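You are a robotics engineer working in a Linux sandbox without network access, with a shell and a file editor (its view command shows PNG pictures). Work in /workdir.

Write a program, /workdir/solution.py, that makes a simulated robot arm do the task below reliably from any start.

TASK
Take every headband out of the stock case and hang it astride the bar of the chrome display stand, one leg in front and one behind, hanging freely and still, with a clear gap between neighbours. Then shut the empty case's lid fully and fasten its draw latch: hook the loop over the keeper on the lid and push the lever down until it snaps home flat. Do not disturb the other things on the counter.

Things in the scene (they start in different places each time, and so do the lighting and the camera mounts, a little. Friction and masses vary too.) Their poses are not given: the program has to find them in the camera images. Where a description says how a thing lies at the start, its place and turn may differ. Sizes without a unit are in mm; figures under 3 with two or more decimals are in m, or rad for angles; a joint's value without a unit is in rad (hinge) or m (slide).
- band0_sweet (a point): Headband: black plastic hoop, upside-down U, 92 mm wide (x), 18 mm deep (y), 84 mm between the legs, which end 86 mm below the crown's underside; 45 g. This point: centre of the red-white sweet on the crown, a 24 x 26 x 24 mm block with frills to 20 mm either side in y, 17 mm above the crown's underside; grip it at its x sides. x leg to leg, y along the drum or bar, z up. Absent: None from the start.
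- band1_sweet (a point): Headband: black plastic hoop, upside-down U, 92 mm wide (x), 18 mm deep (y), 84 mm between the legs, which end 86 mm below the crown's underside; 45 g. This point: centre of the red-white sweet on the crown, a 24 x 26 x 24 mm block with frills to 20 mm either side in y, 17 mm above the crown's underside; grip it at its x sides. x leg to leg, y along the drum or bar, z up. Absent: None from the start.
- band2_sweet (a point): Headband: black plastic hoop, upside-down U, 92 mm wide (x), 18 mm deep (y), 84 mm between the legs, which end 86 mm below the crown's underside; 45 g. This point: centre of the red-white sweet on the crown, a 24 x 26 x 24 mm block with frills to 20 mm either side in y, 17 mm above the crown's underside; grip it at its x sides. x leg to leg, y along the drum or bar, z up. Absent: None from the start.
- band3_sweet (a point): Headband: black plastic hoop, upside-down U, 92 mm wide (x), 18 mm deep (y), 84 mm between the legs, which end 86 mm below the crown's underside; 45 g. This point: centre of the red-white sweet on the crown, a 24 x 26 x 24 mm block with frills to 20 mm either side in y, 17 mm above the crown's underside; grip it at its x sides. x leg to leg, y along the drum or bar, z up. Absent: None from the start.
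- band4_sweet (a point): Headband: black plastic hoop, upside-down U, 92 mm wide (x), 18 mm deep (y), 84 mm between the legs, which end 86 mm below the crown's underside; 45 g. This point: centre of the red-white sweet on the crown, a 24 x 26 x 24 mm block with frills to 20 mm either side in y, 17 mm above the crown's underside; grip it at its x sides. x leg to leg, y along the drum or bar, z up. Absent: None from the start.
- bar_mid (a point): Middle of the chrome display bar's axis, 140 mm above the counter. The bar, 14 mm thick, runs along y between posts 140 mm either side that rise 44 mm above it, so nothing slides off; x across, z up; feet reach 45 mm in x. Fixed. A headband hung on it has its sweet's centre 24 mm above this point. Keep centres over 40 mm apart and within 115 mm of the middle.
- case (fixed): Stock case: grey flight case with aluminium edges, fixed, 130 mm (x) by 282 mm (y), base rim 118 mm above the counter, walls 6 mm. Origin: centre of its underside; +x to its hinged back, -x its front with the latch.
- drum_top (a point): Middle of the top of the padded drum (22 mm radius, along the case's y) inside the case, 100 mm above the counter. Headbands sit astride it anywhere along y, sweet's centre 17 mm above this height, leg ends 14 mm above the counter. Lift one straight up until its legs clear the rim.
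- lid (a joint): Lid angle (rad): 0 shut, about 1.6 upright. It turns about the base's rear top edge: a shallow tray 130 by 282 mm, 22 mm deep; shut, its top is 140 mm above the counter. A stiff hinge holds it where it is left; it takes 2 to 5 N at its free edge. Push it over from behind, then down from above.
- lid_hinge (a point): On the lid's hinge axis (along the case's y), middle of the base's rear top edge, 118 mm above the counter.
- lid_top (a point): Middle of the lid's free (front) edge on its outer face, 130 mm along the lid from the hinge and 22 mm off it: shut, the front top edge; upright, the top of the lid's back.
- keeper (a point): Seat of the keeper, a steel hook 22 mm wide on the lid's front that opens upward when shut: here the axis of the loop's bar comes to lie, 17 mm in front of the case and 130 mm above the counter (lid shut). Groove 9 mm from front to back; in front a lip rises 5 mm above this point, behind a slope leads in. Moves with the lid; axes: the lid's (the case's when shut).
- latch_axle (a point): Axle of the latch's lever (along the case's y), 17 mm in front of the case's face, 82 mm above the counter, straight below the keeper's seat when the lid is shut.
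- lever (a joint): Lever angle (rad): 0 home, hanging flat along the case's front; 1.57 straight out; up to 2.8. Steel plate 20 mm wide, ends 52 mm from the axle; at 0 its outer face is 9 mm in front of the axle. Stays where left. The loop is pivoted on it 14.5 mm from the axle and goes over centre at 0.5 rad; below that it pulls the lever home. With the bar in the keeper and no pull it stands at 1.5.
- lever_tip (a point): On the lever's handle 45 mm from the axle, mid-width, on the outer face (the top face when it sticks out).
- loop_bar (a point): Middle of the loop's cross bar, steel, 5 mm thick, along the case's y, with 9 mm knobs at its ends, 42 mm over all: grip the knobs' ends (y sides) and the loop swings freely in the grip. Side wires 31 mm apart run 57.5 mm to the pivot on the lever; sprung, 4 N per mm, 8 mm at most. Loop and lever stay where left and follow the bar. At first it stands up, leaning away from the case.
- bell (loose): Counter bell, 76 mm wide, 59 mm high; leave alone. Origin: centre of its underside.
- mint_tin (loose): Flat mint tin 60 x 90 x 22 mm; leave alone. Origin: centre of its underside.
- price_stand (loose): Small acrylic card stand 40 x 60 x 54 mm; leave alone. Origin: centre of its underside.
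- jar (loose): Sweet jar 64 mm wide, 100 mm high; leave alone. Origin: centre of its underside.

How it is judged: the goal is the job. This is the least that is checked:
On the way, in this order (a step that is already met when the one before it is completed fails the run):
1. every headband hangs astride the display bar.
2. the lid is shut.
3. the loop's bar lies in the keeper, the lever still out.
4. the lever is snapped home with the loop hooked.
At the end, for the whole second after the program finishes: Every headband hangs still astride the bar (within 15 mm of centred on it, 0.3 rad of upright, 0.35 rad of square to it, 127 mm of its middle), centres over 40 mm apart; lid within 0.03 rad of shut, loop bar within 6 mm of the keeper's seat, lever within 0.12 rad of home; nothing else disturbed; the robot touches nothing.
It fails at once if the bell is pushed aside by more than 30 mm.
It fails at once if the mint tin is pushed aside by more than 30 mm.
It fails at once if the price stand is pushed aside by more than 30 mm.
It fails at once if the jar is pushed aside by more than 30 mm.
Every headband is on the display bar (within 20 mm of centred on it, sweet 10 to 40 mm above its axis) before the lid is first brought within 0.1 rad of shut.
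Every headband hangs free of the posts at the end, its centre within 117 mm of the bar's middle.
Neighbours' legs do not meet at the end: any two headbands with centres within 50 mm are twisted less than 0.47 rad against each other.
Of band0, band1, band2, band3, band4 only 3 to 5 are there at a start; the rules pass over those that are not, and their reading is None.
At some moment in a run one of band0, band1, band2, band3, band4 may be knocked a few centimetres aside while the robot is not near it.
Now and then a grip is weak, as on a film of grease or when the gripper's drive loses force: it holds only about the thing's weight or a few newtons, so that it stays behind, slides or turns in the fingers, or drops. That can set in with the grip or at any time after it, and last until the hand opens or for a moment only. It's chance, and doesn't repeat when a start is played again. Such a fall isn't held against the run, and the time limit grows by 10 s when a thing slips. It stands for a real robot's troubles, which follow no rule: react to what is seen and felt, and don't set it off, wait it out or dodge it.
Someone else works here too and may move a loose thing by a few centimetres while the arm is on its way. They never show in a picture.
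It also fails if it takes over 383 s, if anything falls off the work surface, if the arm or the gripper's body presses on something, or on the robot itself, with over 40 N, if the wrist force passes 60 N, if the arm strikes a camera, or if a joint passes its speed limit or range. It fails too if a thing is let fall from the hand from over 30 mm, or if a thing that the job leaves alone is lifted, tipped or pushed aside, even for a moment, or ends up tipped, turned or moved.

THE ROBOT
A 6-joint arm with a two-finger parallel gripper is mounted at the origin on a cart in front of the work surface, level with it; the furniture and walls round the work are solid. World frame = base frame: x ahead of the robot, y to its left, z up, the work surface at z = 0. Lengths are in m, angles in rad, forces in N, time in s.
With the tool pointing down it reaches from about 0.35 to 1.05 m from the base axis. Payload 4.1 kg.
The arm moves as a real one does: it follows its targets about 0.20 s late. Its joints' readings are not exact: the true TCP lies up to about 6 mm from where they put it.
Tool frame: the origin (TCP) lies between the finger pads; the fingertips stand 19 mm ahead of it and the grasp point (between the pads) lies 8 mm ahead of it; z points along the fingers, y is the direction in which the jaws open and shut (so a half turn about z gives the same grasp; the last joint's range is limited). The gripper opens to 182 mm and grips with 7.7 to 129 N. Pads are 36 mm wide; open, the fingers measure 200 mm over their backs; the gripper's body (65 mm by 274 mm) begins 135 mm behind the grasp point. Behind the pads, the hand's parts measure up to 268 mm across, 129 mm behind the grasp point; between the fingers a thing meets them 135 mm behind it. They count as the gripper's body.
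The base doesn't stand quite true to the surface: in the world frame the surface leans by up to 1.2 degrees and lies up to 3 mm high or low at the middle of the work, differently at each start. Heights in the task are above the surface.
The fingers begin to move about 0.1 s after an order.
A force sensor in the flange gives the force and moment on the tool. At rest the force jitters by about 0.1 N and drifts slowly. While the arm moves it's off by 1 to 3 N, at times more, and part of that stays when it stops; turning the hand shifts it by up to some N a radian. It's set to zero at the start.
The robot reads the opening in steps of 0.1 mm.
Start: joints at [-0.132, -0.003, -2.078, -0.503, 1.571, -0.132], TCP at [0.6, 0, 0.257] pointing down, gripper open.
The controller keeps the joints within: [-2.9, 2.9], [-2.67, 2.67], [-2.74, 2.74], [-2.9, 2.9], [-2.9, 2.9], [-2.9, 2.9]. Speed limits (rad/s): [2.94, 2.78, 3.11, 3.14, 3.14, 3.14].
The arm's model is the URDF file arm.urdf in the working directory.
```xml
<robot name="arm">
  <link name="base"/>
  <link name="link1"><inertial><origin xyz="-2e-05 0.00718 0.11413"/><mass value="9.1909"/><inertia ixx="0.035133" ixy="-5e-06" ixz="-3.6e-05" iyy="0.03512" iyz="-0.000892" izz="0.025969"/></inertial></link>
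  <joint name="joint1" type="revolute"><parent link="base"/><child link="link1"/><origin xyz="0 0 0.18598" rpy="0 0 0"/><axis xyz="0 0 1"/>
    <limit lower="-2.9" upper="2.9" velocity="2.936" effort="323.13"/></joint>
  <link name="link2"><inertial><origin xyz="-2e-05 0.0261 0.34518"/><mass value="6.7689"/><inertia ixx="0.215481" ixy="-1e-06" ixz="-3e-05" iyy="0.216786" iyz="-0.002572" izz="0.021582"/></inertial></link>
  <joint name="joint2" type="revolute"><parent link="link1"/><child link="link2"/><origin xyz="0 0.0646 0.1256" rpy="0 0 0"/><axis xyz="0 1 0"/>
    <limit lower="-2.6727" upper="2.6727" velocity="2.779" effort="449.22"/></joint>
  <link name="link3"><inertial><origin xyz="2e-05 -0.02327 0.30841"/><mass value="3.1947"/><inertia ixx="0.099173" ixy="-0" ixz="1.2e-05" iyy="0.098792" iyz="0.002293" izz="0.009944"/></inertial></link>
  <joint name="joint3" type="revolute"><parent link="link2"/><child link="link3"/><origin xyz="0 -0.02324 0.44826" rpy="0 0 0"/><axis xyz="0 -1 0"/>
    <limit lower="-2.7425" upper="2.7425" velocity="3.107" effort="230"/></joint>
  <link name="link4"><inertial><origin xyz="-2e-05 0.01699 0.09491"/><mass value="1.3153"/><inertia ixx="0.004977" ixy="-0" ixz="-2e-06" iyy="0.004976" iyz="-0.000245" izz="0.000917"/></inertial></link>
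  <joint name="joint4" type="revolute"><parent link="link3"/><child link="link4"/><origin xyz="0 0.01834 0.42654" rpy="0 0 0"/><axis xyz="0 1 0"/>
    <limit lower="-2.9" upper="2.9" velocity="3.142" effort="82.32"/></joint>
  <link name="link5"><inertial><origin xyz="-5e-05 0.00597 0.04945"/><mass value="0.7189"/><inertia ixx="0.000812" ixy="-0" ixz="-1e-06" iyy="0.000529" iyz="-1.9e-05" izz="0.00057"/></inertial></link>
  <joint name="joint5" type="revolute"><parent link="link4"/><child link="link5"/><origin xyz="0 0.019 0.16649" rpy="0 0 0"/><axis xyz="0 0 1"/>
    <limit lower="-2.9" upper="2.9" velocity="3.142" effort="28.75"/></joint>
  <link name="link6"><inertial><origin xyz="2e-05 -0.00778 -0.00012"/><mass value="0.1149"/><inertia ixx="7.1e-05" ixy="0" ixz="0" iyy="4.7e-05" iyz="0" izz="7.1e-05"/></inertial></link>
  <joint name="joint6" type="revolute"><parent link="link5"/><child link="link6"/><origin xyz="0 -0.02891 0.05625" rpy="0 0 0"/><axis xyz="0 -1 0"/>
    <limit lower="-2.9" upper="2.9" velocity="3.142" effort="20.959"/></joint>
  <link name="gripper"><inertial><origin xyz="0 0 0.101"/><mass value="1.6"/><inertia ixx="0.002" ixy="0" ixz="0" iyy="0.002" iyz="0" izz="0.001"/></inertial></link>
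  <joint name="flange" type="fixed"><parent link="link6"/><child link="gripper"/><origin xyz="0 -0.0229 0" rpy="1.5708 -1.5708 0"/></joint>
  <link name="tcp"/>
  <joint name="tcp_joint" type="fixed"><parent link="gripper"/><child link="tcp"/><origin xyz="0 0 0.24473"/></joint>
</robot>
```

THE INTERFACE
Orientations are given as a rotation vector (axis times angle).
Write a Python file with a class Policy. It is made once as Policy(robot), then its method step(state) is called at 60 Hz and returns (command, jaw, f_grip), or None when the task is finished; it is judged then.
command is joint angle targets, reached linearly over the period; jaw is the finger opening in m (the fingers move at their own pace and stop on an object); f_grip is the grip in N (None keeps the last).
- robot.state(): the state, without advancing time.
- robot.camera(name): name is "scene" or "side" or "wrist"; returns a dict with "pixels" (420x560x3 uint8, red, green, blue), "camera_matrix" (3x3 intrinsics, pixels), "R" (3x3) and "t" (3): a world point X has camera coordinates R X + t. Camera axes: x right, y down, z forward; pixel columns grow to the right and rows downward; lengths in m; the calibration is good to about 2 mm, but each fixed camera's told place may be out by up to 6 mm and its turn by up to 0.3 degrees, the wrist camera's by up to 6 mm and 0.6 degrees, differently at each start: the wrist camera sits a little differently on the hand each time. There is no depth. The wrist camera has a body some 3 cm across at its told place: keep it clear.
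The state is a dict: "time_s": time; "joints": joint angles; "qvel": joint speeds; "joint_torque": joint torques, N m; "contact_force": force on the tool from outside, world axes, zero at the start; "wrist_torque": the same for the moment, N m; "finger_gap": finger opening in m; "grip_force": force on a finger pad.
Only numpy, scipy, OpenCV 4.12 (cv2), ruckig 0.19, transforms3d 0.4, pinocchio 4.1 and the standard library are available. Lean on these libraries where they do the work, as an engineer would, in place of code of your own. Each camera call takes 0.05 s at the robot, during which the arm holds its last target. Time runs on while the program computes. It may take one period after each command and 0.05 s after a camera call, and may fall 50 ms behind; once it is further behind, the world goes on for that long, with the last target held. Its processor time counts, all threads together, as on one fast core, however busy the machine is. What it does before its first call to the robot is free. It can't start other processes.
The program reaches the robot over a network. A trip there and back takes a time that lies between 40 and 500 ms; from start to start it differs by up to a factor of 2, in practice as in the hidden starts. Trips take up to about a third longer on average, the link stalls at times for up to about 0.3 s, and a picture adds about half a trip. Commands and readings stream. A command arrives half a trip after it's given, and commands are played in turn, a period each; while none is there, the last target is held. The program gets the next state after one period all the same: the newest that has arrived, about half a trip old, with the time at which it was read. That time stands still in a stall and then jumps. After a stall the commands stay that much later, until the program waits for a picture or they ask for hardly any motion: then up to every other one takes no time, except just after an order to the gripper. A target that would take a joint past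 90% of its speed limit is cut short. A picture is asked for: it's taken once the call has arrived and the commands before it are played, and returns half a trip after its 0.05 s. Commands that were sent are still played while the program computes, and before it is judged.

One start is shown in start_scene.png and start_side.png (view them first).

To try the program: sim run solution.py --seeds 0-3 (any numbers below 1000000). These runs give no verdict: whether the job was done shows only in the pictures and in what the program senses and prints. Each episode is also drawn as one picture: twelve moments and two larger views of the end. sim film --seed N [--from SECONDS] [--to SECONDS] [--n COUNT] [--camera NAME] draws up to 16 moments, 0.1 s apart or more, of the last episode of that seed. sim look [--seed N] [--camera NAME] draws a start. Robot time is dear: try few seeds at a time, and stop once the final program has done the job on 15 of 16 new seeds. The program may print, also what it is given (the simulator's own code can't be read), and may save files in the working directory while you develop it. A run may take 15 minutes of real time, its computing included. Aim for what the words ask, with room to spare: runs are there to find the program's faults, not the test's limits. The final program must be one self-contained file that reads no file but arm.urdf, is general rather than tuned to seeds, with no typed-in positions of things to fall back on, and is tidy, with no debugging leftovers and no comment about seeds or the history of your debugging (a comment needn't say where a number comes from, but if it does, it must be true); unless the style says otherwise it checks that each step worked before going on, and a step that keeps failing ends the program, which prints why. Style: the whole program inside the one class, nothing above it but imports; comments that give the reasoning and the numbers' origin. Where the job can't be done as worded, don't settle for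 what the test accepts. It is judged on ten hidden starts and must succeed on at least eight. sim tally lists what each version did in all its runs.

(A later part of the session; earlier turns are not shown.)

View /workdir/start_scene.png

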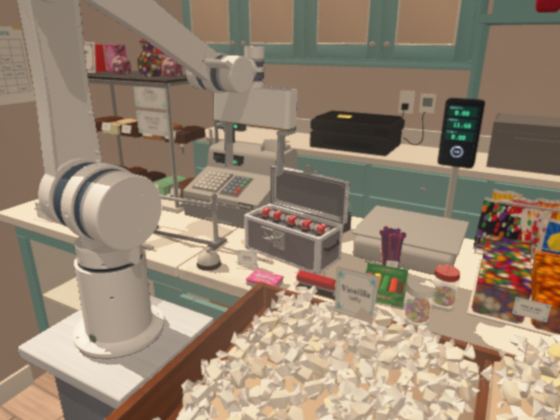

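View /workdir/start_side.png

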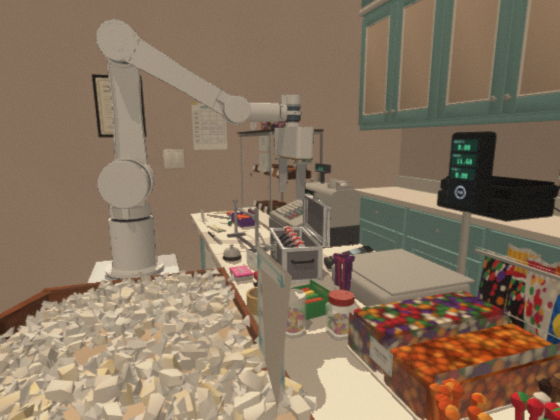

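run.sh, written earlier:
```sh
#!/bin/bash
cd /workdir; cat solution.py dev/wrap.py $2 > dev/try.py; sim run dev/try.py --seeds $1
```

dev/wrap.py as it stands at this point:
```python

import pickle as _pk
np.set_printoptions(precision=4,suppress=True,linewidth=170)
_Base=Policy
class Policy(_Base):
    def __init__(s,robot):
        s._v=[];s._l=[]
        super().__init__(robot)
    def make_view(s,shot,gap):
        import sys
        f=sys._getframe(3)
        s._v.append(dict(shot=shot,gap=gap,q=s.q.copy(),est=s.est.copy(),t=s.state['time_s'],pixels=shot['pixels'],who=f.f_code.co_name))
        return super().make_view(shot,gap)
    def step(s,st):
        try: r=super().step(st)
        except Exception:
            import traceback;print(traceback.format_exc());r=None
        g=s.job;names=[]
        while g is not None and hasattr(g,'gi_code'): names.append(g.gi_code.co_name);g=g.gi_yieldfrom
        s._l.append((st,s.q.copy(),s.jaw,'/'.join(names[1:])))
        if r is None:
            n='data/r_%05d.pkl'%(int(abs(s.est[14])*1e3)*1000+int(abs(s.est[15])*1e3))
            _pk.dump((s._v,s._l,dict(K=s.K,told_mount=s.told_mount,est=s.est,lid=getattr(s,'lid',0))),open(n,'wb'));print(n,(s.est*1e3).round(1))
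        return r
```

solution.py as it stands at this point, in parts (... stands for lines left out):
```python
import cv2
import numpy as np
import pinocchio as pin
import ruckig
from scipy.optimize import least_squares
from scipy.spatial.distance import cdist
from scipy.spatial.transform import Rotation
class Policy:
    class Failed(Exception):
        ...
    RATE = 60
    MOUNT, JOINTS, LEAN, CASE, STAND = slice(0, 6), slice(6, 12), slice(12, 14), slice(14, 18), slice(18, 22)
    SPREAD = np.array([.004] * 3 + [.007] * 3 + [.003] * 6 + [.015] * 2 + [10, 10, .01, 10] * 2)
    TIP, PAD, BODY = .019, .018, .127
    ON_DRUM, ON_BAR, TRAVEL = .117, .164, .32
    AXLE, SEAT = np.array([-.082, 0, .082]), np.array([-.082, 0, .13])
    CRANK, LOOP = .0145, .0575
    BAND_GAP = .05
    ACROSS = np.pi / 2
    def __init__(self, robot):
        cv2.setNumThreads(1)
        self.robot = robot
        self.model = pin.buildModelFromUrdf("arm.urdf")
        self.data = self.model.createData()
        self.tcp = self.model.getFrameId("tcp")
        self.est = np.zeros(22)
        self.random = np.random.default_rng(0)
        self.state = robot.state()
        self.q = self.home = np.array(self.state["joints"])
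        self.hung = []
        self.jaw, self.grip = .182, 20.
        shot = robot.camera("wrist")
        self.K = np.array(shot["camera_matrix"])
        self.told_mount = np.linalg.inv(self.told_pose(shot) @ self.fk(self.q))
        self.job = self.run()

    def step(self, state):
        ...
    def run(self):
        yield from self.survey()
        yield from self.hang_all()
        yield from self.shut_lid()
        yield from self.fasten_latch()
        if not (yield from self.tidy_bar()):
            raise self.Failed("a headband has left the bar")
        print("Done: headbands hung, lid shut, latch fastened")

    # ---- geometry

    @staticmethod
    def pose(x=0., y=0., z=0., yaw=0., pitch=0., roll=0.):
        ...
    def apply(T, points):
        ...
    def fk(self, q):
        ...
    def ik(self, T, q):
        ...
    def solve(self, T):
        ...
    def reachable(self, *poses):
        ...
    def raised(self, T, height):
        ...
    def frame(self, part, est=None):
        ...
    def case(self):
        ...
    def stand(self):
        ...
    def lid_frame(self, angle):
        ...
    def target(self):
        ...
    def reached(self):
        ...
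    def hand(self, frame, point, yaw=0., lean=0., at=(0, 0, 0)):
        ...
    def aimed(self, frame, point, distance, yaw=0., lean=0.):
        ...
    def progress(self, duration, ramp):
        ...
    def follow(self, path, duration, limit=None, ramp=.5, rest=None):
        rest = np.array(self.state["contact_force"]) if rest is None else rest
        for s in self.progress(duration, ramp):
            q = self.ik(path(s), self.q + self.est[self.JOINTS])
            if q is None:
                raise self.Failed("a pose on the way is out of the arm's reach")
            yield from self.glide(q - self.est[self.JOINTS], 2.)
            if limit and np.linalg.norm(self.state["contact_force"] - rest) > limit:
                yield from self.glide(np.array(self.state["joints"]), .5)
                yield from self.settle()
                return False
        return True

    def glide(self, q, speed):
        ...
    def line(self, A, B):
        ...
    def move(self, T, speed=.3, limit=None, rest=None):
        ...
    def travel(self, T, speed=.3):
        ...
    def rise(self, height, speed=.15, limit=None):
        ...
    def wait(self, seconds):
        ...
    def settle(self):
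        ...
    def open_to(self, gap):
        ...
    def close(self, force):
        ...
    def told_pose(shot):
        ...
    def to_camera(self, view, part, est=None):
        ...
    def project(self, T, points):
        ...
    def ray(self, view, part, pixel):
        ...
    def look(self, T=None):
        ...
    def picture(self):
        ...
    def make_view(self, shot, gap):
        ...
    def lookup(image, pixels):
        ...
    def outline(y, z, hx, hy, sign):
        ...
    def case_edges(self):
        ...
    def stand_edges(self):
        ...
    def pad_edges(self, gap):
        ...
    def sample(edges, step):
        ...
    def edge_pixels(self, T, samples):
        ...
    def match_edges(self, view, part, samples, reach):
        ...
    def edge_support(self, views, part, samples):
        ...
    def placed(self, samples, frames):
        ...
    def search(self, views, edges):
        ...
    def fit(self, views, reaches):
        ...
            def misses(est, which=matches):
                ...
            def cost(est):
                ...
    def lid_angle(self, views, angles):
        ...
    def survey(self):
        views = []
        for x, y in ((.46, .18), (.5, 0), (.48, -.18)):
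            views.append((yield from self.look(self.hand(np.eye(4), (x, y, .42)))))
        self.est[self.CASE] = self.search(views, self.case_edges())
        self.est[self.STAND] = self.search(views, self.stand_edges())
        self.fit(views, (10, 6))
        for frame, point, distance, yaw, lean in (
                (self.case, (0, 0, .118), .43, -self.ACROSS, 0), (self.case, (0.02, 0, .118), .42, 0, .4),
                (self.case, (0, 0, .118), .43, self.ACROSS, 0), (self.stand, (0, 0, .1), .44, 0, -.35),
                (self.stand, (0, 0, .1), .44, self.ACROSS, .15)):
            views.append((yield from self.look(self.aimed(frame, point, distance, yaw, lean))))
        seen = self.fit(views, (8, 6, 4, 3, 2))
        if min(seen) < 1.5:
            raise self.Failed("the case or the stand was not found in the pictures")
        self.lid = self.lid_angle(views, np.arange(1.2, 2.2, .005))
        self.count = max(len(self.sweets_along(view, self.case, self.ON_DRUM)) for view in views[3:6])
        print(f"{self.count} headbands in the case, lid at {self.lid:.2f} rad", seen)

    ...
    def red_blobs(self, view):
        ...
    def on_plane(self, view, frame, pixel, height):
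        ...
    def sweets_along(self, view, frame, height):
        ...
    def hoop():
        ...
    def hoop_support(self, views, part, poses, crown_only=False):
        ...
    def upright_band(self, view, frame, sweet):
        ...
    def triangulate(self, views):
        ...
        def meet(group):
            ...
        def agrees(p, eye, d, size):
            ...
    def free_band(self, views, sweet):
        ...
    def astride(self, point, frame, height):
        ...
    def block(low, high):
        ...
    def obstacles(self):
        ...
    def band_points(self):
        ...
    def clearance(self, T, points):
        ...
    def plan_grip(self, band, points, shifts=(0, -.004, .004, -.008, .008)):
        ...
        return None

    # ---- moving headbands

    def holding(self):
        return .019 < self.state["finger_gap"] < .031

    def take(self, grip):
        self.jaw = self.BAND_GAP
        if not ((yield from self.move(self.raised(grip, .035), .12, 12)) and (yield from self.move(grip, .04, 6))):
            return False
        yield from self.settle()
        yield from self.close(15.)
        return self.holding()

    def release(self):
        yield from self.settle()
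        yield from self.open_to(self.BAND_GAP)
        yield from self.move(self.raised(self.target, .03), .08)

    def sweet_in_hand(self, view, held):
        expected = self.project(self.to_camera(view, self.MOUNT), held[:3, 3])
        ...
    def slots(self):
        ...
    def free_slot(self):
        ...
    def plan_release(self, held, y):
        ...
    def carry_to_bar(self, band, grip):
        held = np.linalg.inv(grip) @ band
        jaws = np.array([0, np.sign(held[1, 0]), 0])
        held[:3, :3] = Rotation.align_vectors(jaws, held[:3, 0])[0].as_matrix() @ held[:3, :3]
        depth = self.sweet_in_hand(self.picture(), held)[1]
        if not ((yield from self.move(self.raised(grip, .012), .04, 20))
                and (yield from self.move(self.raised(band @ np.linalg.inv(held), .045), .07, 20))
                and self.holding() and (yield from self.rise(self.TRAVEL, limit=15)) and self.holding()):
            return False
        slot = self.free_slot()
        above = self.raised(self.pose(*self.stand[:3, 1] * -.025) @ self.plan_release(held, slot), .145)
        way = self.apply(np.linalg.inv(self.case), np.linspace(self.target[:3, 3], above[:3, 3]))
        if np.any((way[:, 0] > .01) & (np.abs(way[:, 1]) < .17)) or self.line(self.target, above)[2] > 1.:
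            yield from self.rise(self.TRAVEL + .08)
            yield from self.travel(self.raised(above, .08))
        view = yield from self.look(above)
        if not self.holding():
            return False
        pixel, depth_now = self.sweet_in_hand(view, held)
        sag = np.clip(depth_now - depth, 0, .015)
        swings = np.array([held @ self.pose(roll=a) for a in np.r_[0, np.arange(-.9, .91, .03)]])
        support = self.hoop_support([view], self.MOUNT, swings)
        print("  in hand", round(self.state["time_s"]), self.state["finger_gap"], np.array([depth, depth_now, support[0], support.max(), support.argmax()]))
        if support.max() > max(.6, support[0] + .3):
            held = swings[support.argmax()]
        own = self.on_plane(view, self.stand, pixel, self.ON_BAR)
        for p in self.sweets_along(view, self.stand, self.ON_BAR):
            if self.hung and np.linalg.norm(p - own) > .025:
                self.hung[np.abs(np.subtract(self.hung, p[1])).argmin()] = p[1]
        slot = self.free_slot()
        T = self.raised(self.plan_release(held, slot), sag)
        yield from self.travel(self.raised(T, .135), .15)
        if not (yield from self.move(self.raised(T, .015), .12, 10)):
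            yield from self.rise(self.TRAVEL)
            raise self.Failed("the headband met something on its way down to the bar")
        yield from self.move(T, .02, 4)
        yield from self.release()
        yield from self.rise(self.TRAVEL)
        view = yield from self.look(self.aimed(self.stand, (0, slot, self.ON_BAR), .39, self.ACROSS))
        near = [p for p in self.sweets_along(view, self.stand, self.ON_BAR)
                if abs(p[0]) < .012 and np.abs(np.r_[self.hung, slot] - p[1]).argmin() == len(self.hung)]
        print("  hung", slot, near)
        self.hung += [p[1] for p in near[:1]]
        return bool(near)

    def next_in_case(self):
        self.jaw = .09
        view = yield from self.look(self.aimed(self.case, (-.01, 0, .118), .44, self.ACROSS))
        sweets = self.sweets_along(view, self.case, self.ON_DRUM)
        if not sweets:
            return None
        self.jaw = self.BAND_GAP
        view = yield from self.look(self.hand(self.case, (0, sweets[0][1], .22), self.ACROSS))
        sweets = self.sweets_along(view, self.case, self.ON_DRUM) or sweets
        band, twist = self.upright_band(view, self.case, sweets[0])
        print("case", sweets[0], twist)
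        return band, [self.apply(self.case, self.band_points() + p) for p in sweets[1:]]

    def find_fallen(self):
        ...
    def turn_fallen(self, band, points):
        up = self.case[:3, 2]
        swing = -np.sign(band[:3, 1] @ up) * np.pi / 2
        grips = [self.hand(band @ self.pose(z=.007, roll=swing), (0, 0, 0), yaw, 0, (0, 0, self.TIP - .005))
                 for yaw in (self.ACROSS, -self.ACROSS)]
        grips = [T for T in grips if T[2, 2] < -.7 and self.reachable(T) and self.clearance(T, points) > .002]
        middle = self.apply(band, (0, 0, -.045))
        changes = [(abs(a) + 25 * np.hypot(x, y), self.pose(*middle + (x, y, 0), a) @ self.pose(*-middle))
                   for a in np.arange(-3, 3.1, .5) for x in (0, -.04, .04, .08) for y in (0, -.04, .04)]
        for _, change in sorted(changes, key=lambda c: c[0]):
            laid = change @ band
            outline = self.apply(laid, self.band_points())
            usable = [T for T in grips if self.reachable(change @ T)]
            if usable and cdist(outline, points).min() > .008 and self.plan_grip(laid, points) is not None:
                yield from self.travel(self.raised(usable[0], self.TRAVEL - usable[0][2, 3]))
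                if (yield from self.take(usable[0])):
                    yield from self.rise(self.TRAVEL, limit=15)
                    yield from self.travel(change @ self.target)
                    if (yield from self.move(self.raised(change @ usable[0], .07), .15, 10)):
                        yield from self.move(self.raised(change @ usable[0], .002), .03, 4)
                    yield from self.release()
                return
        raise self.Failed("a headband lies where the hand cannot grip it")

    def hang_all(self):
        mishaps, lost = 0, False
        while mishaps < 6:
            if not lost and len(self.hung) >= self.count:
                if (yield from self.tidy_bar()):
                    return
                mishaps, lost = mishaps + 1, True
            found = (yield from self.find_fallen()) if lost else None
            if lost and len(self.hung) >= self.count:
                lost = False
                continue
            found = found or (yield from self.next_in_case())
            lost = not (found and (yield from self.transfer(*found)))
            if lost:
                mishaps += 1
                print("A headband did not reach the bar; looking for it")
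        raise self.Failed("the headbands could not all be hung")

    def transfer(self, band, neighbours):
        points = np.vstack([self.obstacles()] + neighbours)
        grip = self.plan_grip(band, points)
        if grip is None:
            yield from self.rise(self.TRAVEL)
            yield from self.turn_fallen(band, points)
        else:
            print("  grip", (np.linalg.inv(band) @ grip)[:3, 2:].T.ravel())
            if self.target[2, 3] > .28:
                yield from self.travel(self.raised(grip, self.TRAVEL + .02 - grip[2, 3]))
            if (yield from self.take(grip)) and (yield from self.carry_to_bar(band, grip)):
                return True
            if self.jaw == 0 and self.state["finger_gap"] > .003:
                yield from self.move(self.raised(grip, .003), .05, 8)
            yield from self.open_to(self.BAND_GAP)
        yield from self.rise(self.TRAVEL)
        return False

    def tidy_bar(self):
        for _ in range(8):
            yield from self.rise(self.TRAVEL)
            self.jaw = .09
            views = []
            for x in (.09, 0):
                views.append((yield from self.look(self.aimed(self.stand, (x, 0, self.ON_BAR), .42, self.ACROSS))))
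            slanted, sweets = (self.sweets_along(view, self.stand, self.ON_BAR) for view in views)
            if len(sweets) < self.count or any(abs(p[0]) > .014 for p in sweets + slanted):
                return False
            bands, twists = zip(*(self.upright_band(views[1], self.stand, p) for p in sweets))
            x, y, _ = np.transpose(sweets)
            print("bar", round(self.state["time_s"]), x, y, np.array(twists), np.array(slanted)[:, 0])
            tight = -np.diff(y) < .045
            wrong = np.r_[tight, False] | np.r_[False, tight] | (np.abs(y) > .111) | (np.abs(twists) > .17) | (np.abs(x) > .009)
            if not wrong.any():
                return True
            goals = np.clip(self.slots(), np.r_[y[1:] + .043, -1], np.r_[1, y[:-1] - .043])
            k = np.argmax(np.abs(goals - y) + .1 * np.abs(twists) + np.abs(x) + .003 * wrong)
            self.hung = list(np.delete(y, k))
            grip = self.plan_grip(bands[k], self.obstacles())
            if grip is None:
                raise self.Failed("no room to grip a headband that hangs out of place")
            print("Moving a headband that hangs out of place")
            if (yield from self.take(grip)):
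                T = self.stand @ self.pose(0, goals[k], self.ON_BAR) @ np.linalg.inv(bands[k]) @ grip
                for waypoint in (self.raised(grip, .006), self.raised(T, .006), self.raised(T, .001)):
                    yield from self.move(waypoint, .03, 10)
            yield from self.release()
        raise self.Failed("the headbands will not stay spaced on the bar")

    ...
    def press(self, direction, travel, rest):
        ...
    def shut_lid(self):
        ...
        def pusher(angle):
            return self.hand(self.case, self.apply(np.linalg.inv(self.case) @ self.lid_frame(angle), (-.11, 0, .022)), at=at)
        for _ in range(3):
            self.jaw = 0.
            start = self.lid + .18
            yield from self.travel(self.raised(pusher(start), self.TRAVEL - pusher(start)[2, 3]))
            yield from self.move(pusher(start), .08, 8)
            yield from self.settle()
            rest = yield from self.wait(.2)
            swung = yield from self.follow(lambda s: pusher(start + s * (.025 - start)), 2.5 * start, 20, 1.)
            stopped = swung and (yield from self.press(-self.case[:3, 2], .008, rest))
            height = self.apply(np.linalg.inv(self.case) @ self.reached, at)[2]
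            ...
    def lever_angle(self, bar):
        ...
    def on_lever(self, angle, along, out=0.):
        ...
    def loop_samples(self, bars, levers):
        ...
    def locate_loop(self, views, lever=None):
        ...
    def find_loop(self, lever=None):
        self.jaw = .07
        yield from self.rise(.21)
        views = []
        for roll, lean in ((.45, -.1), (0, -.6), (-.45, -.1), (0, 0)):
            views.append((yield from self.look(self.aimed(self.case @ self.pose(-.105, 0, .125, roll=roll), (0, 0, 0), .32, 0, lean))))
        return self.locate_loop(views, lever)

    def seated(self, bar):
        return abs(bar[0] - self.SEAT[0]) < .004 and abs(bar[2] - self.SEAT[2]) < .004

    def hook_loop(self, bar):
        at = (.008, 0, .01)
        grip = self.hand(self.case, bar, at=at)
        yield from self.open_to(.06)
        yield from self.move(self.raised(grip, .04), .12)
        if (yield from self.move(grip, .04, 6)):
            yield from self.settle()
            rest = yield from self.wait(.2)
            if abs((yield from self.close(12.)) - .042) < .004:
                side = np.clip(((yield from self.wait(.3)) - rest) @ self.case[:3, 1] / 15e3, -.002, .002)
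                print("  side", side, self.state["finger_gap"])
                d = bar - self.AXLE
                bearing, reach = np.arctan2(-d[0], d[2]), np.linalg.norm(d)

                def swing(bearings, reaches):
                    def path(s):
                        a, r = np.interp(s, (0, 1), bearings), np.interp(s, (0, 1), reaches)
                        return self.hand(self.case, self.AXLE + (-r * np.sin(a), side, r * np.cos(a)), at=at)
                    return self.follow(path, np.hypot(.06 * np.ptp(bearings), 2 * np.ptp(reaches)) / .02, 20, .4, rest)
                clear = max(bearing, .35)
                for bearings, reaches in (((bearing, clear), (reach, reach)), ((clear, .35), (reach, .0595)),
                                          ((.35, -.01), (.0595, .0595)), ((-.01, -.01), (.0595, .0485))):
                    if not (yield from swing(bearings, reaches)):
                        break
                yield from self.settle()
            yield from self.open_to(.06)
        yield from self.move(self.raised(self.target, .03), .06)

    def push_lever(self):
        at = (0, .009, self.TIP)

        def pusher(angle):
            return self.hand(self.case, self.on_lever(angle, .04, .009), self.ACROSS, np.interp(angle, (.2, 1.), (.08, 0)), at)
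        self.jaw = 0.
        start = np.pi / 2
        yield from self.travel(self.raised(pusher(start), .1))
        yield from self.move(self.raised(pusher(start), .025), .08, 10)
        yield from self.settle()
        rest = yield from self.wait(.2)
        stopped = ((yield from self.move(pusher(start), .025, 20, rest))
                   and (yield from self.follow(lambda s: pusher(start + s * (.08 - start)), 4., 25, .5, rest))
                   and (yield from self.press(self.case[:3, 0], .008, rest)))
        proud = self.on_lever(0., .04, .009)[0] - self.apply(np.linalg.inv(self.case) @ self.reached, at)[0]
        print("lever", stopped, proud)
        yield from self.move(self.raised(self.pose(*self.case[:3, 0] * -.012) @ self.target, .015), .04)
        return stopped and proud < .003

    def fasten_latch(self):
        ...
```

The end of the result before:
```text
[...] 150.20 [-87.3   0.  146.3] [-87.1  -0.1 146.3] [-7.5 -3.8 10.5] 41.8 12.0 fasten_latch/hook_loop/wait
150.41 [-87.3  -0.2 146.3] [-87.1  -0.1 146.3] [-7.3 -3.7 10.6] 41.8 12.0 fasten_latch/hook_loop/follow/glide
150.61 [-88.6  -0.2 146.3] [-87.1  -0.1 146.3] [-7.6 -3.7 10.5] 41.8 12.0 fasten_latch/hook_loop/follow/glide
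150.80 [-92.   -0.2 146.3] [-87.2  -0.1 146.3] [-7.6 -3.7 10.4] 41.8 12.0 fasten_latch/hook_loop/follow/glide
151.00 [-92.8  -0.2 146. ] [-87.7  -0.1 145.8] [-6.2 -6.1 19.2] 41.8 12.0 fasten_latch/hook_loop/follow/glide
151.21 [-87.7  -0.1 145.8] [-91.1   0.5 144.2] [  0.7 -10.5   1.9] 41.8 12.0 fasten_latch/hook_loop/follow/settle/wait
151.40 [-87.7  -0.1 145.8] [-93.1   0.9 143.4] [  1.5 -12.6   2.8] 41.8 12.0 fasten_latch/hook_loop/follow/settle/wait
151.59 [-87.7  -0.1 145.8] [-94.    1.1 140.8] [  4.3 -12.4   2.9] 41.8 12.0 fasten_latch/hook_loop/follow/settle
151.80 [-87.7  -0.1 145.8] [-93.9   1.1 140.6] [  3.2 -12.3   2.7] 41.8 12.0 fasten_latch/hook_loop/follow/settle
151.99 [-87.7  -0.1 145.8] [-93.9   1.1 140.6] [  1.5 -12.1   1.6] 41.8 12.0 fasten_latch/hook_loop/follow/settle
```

```bash
cd /workdir; cat > dev/ed.py <<'E'
class Ed:
    def __init__(s): s.t=open('solution.py').read()
    def r(s,a,b):
        assert s.t.count(a)==1,(s.t.count(a),a)
        s.t=s.t.replace(a,b)
    def f(s,name,b):
        import re
        i=s.t.index('    def %s('%name);m=re.search(r'\n\n    (def |@|# ---)',s.t[i:]);j=i+m.start()+1 if m else len(s.t)
        s.t=s.t[:i]+b.strip('\n')+'\n'+s.t[j:]
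    def w(s): open('solution.py','w').write(s.t)
E
cat > dev/e.py <<'E'
from ed import *
e=Ed()
e.r("""                yield from self.glide(np.array(self.state["joints"]), .5)
                yield from self.settle()
""","""                self.touched = self.reached
                back = path(s - .01)[:3, 3] - path(s)[:3, 3]
                q = self.ik(self.pose(*back * .002 / (np.linalg.norm(back) + 1e-9)) @ self.touched, q)
                yield from self.glide(self.state["joints"] if q is None else q - self.est[self.JOINTS], .5)
                yield from self.settle()
""")
e.f('settle','''
    def settle(self, within=.001):
        yield from self.wait(.55)
        for _ in range(round(1.2 * self.RATE)):
            if self.line(self.target, self.reached)[1] < within and np.abs(self.state["joints"] - self.q).max() < 1.5 * within:
                break
            yield

    def ease(self, T, speed, limit=None, rest=None):
        path, length, _ = self.line(self.target, T)
        yield from self.move(path(min(1., .0025 / (length + 1e-9))), .05)
        yield from self.settle()
        return (yield from self.move(T, speed, limit, rest))
''')
e.f('take','''
    def take(self, grip):
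        self.jaw = self.BAND_GAP
        yield from self.move(self.raised(grip, .07), .2)
        if not ((yield from self.move(self.raised(grip, .025), .07, 8)) and (yield from self.move(grip, .03, 6))):
            return False
        yield from self.settle()
        yield from self.close(15.)
        return self.holding()
''')
e.r("self.move(self.raised(grip, .012), .04, 20)","self.ease(self.raised(grip, .012), .04, 20)")
e.r("""        swings = np.array([held @ self.pose(roll=a) for a in np.r_[0, np.arange(-.9, .91, .03)]])
        support = self.hoop_support([view], self.MOUNT, swings)
""","""        swings = np.arange(-.9, .91, .03)
        support = np.max([self.hoop_support([view], self.MOUNT, np.array([held @ self.pose(pitch=b, roll=a) for a in swings]))
                          for b in np.arange(-.12, .13, .02)], axis=0)
""")
e.r("support[0], support.max(), support.argmax()","support[np.abs(swings) < .15].max(), support.max(), swings[support.argmax()]")
e.r("""support[0] + .3):
            held = swings[support.argmax()]""","""support[np.abs(swings) < .15].max() + .2):
            held = held @ self.pose(roll=swings[support.argmax()])""")
e.r("""        yield from self.release()
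        yield from self.rise(self.TRAVEL)
        view =""","""        yield from self.release()
        if self.target[2, 2] > -.95:
            yield from self.rise(self.TRAVEL)
        view =""")
e.f('next_in_case','''
    def stock_in_case(self):
        self.jaw = .09
        view = yield from self.look(self.aimed(self.case, (-.01, 0, .118), .44, self.ACROSS))
        self.stock = self.sweets_along(view, self.case, self.ON_DRUM)
        return self.stock

    def next_in_case(self):
        for _ in range(2):
            if not (self.stock or (yield from self.stock_in_case())):
                break
            self.jaw = .06
            view = yield from self.look(self.hand(self.case, (0, self.stock[0][1] - .06, self.TRAVEL), self.ACROSS))
            self.stock = self.sweets_along(view, self.case, self.ON_DRUM)
            if self.stock:
                band, twist = self.upright_band(view, self.case, self.stock.pop(0))
                print("case", round(self.state["time_s"]), (np.linalg.inv(self.case) @ band)[:3, 3], round(twist, 2), len(self.stock))
                return band, [self.apply(self.case, self.band_points() + p) for p in self.stock]
        return None
''')
e.r("""        self.count = max(len(self.sweets_along(view, self.case, self.ON_DRUM)) for view in views[3:6])
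""","""        self.stock = max((self.sweets_along(view, self.case, self.ON_DRUM) for view in views[3:6]), key=len)
        self.count = len(self.stock)
""")
e.r("""            if self.target[2, 3] > .28:
                yield from self.travel(self.raised(grip, self.TRAVEL + .02 - grip[2, 3]))""","""            if self.line(self.target, grip)[2] > .4 or np.linalg.norm((self.target - grip)[:2, 3]) > .09:
                yield from self.travel(self.raised(grip, self.TRAVEL + .02 - grip[2, 3]))""")
e.r("""                if (yield from self.tidy_bar()):
                    return
                mishaps, lost = mishaps + 1, True
""","""                if not (yield from self.tidy_bar()):
                    mishaps, lost = mishaps + 1, True
                elif (yield from self.stock_in_case()):
                    self.count += len(self.stock)
                else:
                    return
""")
e.r("""            if not wrong.any():
""","""            if not wrong.any():
                self.hung = list(y)
""")
e.r("self.apply(np.linalg.inv(self.case) @ self.reached, at)[2]","self.apply(np.linalg.inv(self.case) @ self.touched, at)[2]")
e.r("self.apply(np.linalg.inv(self.case) @ self.reached, at)[0]","self.apply(np.linalg.inv(self.case) @ self.touched, at)[0]")
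e.r("        self.hung = []\n","        self.hung = []\n        self.touched = np.eye(4)\n")
e.r("abs(bar[0] - self.SEAT[0]) < .004 and abs(bar[2] - self.SEAT[2]) < .004","abs(bar[0] - self.SEAT[0]) < .005 and abs(bar[2] - self.SEAT[2]) < .0035")
e.f('hook_loop','''
    def hook_loop(self, bar):
        at = (.008, 0, .01)
        grip = self.hand(self.case, bar, at=at)
        self.jaw = .06
        yield from self.move(self.raised(grip, .045), .12)
        if (yield from self.ease(grip, .04, 6)):
            yield from self.settle()
            rest = yield from self.wait(.2)
            if abs((yield from self.close(12.)) - .042) < .004:
                side = np.clip(((yield from self.wait(.3)) - rest) @ self.case[:3, 1] / 15e3, -.002, .002)
                print("  side", side, self.state["finger_gap"])

                def holder(bearing, reach):
                    return self.hand(self.case, self.AXLE + (-reach * np.sin(bearing), side, reach * np.cos(bearing)), at=at)
                d = bar - self.AXLE
                bearing, reach = np.arctan2(-d[0], d[2]), np.linalg.norm(d)
                if bearing > .4:
                    way = [(.35, .0605)]
                else:
                    way = [(bearing, .0605)] if reach > .047 else [(.35, reach), (.35, .0605)]
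                way = np.array([(bearing, reach)] + way + [(0, .0605)])
                for a, b in zip(way, way[1:]):
                    duration = np.linalg.norm((b - a) * (.06, 2)) / .02
                    if not (yield from self.follow(lambda s: holder(*a + s * (b - a)), duration, 20, .4, rest)):
                        break
                else:
                    yield from self.ease(holder(0, .0485), .006, 12)
                yield from self.settle()
            yield from self.open_to(.06)
        yield from self.ease(self.raised(self.pose(*self.case[:3, 0] * -.005) @ self.target, .03), .06)
''')
e.r("(.08 - start)","(.06 - start)")
e.r("""        yield from self.move(self.raised(self.pose(*self.case[:3, 0] * -.012) @ self.target, .015), .04)
""","""        yield from self.move(self.raised(self.pose(*self.case[:3, 0] * -.015) @ self.target, .02), .03)
        yield from self.rise(.21)
""")
e.r("""        self.jaw = .07
        yield from self.rise(.21)
""","""        yield from self.rise(.21)
        self.jaw = .07
""")
e.w()
E
python3 dev/e.py; cat > dev/p.py <<'E'
s=open('dev/wrap.py').read()
s=s.replace("            n='data/r_","""            pk={}
            for l in s._l:
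                f=np.linalg.norm(l[0]['contact_force']);k=int(l[0]['time_s']/4)
                if f>max(9,pk.get(k,(0,))[0]): pk[k]=(round(float(f),1),l[0]['time_s'],'/'.join(l[3].split('/')[:4]))
            print('PEAKS',list(pk.values()))
            n='data/r_""")
open('dev/wrap.py','w').write(s)
E
python3 dev/p.py; dev/run.sh 4-7
```

```text
seed 4: stopped at 21.24 s: the arm or the gripper's body pressed on something with over 40 N (gripper body/arm wrist3 on fudge_case_c3) (21.24 s, 1.27 s of it while the program computed)
  peaks (forces smoothed over 0.04 s; joint_speed as a share of its limit): {'wrist_N': 48.63, 'joint_speed': 0.51}
seed 5: ran (172.13 s, 2.29 s of it while the program computed)
  peaks (forces smoothed over 0.04 s; joint_speed as a share of its limit): {'wrist_N': 41.92, 'joint_speed': 0.48}; upsets: ['band4 knocked at 60.7 s']
  printed:
    5 headbands in the case, lid at 1.53 rad [np.float64(4.156716417910448), np.float64(3.261904761904762)]
    case 28 [0.0006 0.1078 0.117 ] 0.02 3
      grip [ 0.06   -0.     -0.9982 -0.0007  0.      0.0117]
    A headband did not reach the bar; looking for it
    search [] [array([ 0.5961, -0.0821,  0.1129]), array([ 0.5059, -0.2748,  0.1093]), array([ 0.5275, -0.2261,  0.1106]), array([ 0.5461, -0.1821,  0.1127]), array([ 0.5662, -0.1355,  0.1138])] [array([0.656 , 0.1008, 0.1334]), array([ 0.4888, -0.3835,  0.217 ])]
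    case 51 [0.0068 0.1087 0.117 ] 0.01 4
      grip [ 0.06    0.     -0.9982 -0.0007 -0.      0.0117]
    A headband did not reach the bar; looking for it
    search [] [array([ 0.5835, -0.0898,  0.1131]), array([ 0.5059, -0.2746,  0.1096]), array([ 0.5276, -0.2263,  0.1104]), array([ 0.5461, -0.1822,  0.1122]), array([ 0.5663, -0.1356,  0.1141])] [array([0.6559, 0.1008, 0.1334]), array([ 0.4886, -0.3835,  0.2171])]
    case 75 [-0.0022  0.0968  0.117 ] 0.03 4
      grip [ 0.06    0.     -0.9982 -0.0007  0.      0.0117]
    A headband did not reach the bar; looking for it
    search [] [array([ 0.5884, -0.0917,  0.1132]), array([ 0.5059, -0.2746,  0.1095]), array([ 0.5276, -0.226 ,  0.1111]), array([ 0.5461, -0.1821,  0.1123]), array([ 0.5663, -0.1355,  0.1141])] [array([0.6559, 0.1008, 0.1333]), array([ 0.4888, -0.3835,  0.2168])]
    case 101 [0.0036 0.0968 0.117 ] 0.03 4
      grip [ 0.06    0.     -0.9982 -0.0007  0.      0.0117]
    A headband did not reach the bar; looking for it
    search [] [array([ 0.595 , -0.093 ,  0.1119]), array([ 0.5059, -0.2748,  0.109 ]), array([ 0.5276, -0.2262,  0.1106]), array([ 0.5462, -0.1822,  0.1118]), array([ 0.5663, -0.1355,  0.114 ])] [array([0.6559, 0.1008, 0.1333]), array([ 0.4886, -0.3836,  0.2169])]
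    case 126 [0.0103 0.0979 0.117 ] 0.05 4
      grip [ 0.0899 -0.     -0.996  -0.0011  0.      0.012 ]
    A headband did not reach the bar; looking for it
    search [] [array([ 0.5947, -0.0934,  0.1118]), array([ 0.5059, -0.2745,  0.1096]), array([ 0.5275, -0.2264,  0.1102]), array([ 0.546 , -0.1821,  0.1122]), array([ 0.5663, -0.1356,  0.114 ])] [array([0.6559, 0.1008, 0.1333]), array([ 0.4886, -0.3836,  0.2167])]
    case 155 [0.01   0.0973 0.117 ] 0.02 4
      grip [ 0.06   -0.     -0.9982 -0.0007  0.      0.0117]
    A headband did not reach the bar; looking for it
    Stopped: the headbands could not all be hung
    PEAKS [(34.7, 34.225, 'hang_all/transfer/move/follow'), (38.1, 58.45, 'hang_all/transfer/move/follow'), (30.2, 80.4667, 'hang_all/transfer/take/settle'), (23.8, 84.0083, 'hang_all/transfer/open_to'), (38.6, 107.6583, 'hang_all/transfer/move/follow'), (36.0, 108.0583, 'hang_all/transfer/move/follow'), (22.3, 131.225, 'hang_all/transfer/take/settle'), (32.1, 132.85, 'hang_all/transfer/take/close'), (30.1, 136.0417, 'hang_all/transfer/carry_to_bar/ease'), (16.6, 159.9917, 'hang_all/transfer/take/settle'), (43.6, 162.2, 'hang_all/transfer/take/close'), (40.2, 164.8, 'hang_all/transfer/carry_to_bar/ease'), (28.6, 169.2083, 'hang_all/transfer/rise/move')]
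    data/r_547176.pkl [  -0.8    5.6    1.    -2.2   -0.     1.4   -0.     2.8   -2.3   -3.1    5.7    5.6  -10.3   35.2  547.7 -176.6   -8.8 -401.2  454.7  244.2    5.3 -228.7]
seed 6: stopped at 20.09 s: the arm or the gripper's body pressed on something with over 40 N (gripper body/arm wrist3 on fudge_case_c3) (20.09 s, 1.32 s of it while the program computed)
  peaks (forces smoothed over 0.04 s; joint_speed as a share of its limit): {'wrist_N': 40.91, 'joint_speed': 0.51}
seed 7: stopped at 18.26 s: the arm or the gripper's body pressed on something with over 40 N (gripper body/arm wrist3 on fudge_case_c3) (18.26 s, 1.23 s of it while the program computed)
  peaks (forces smoothed over 0.04 s; joint_speed as a share of its limit): {'wrist_N': 47.75, 'joint_speed': 0.52}
seed 4 drawn, picture: /workdir/pics/film_10_4.png
seed 5 drawn, picture: /workdir/pics/film_10_5.png
seed 6 drawn, picture: /workdir/pics/film_10_6.png
seed 7 drawn, picture: /workdir/pics/film_10_7.png
4 run
```

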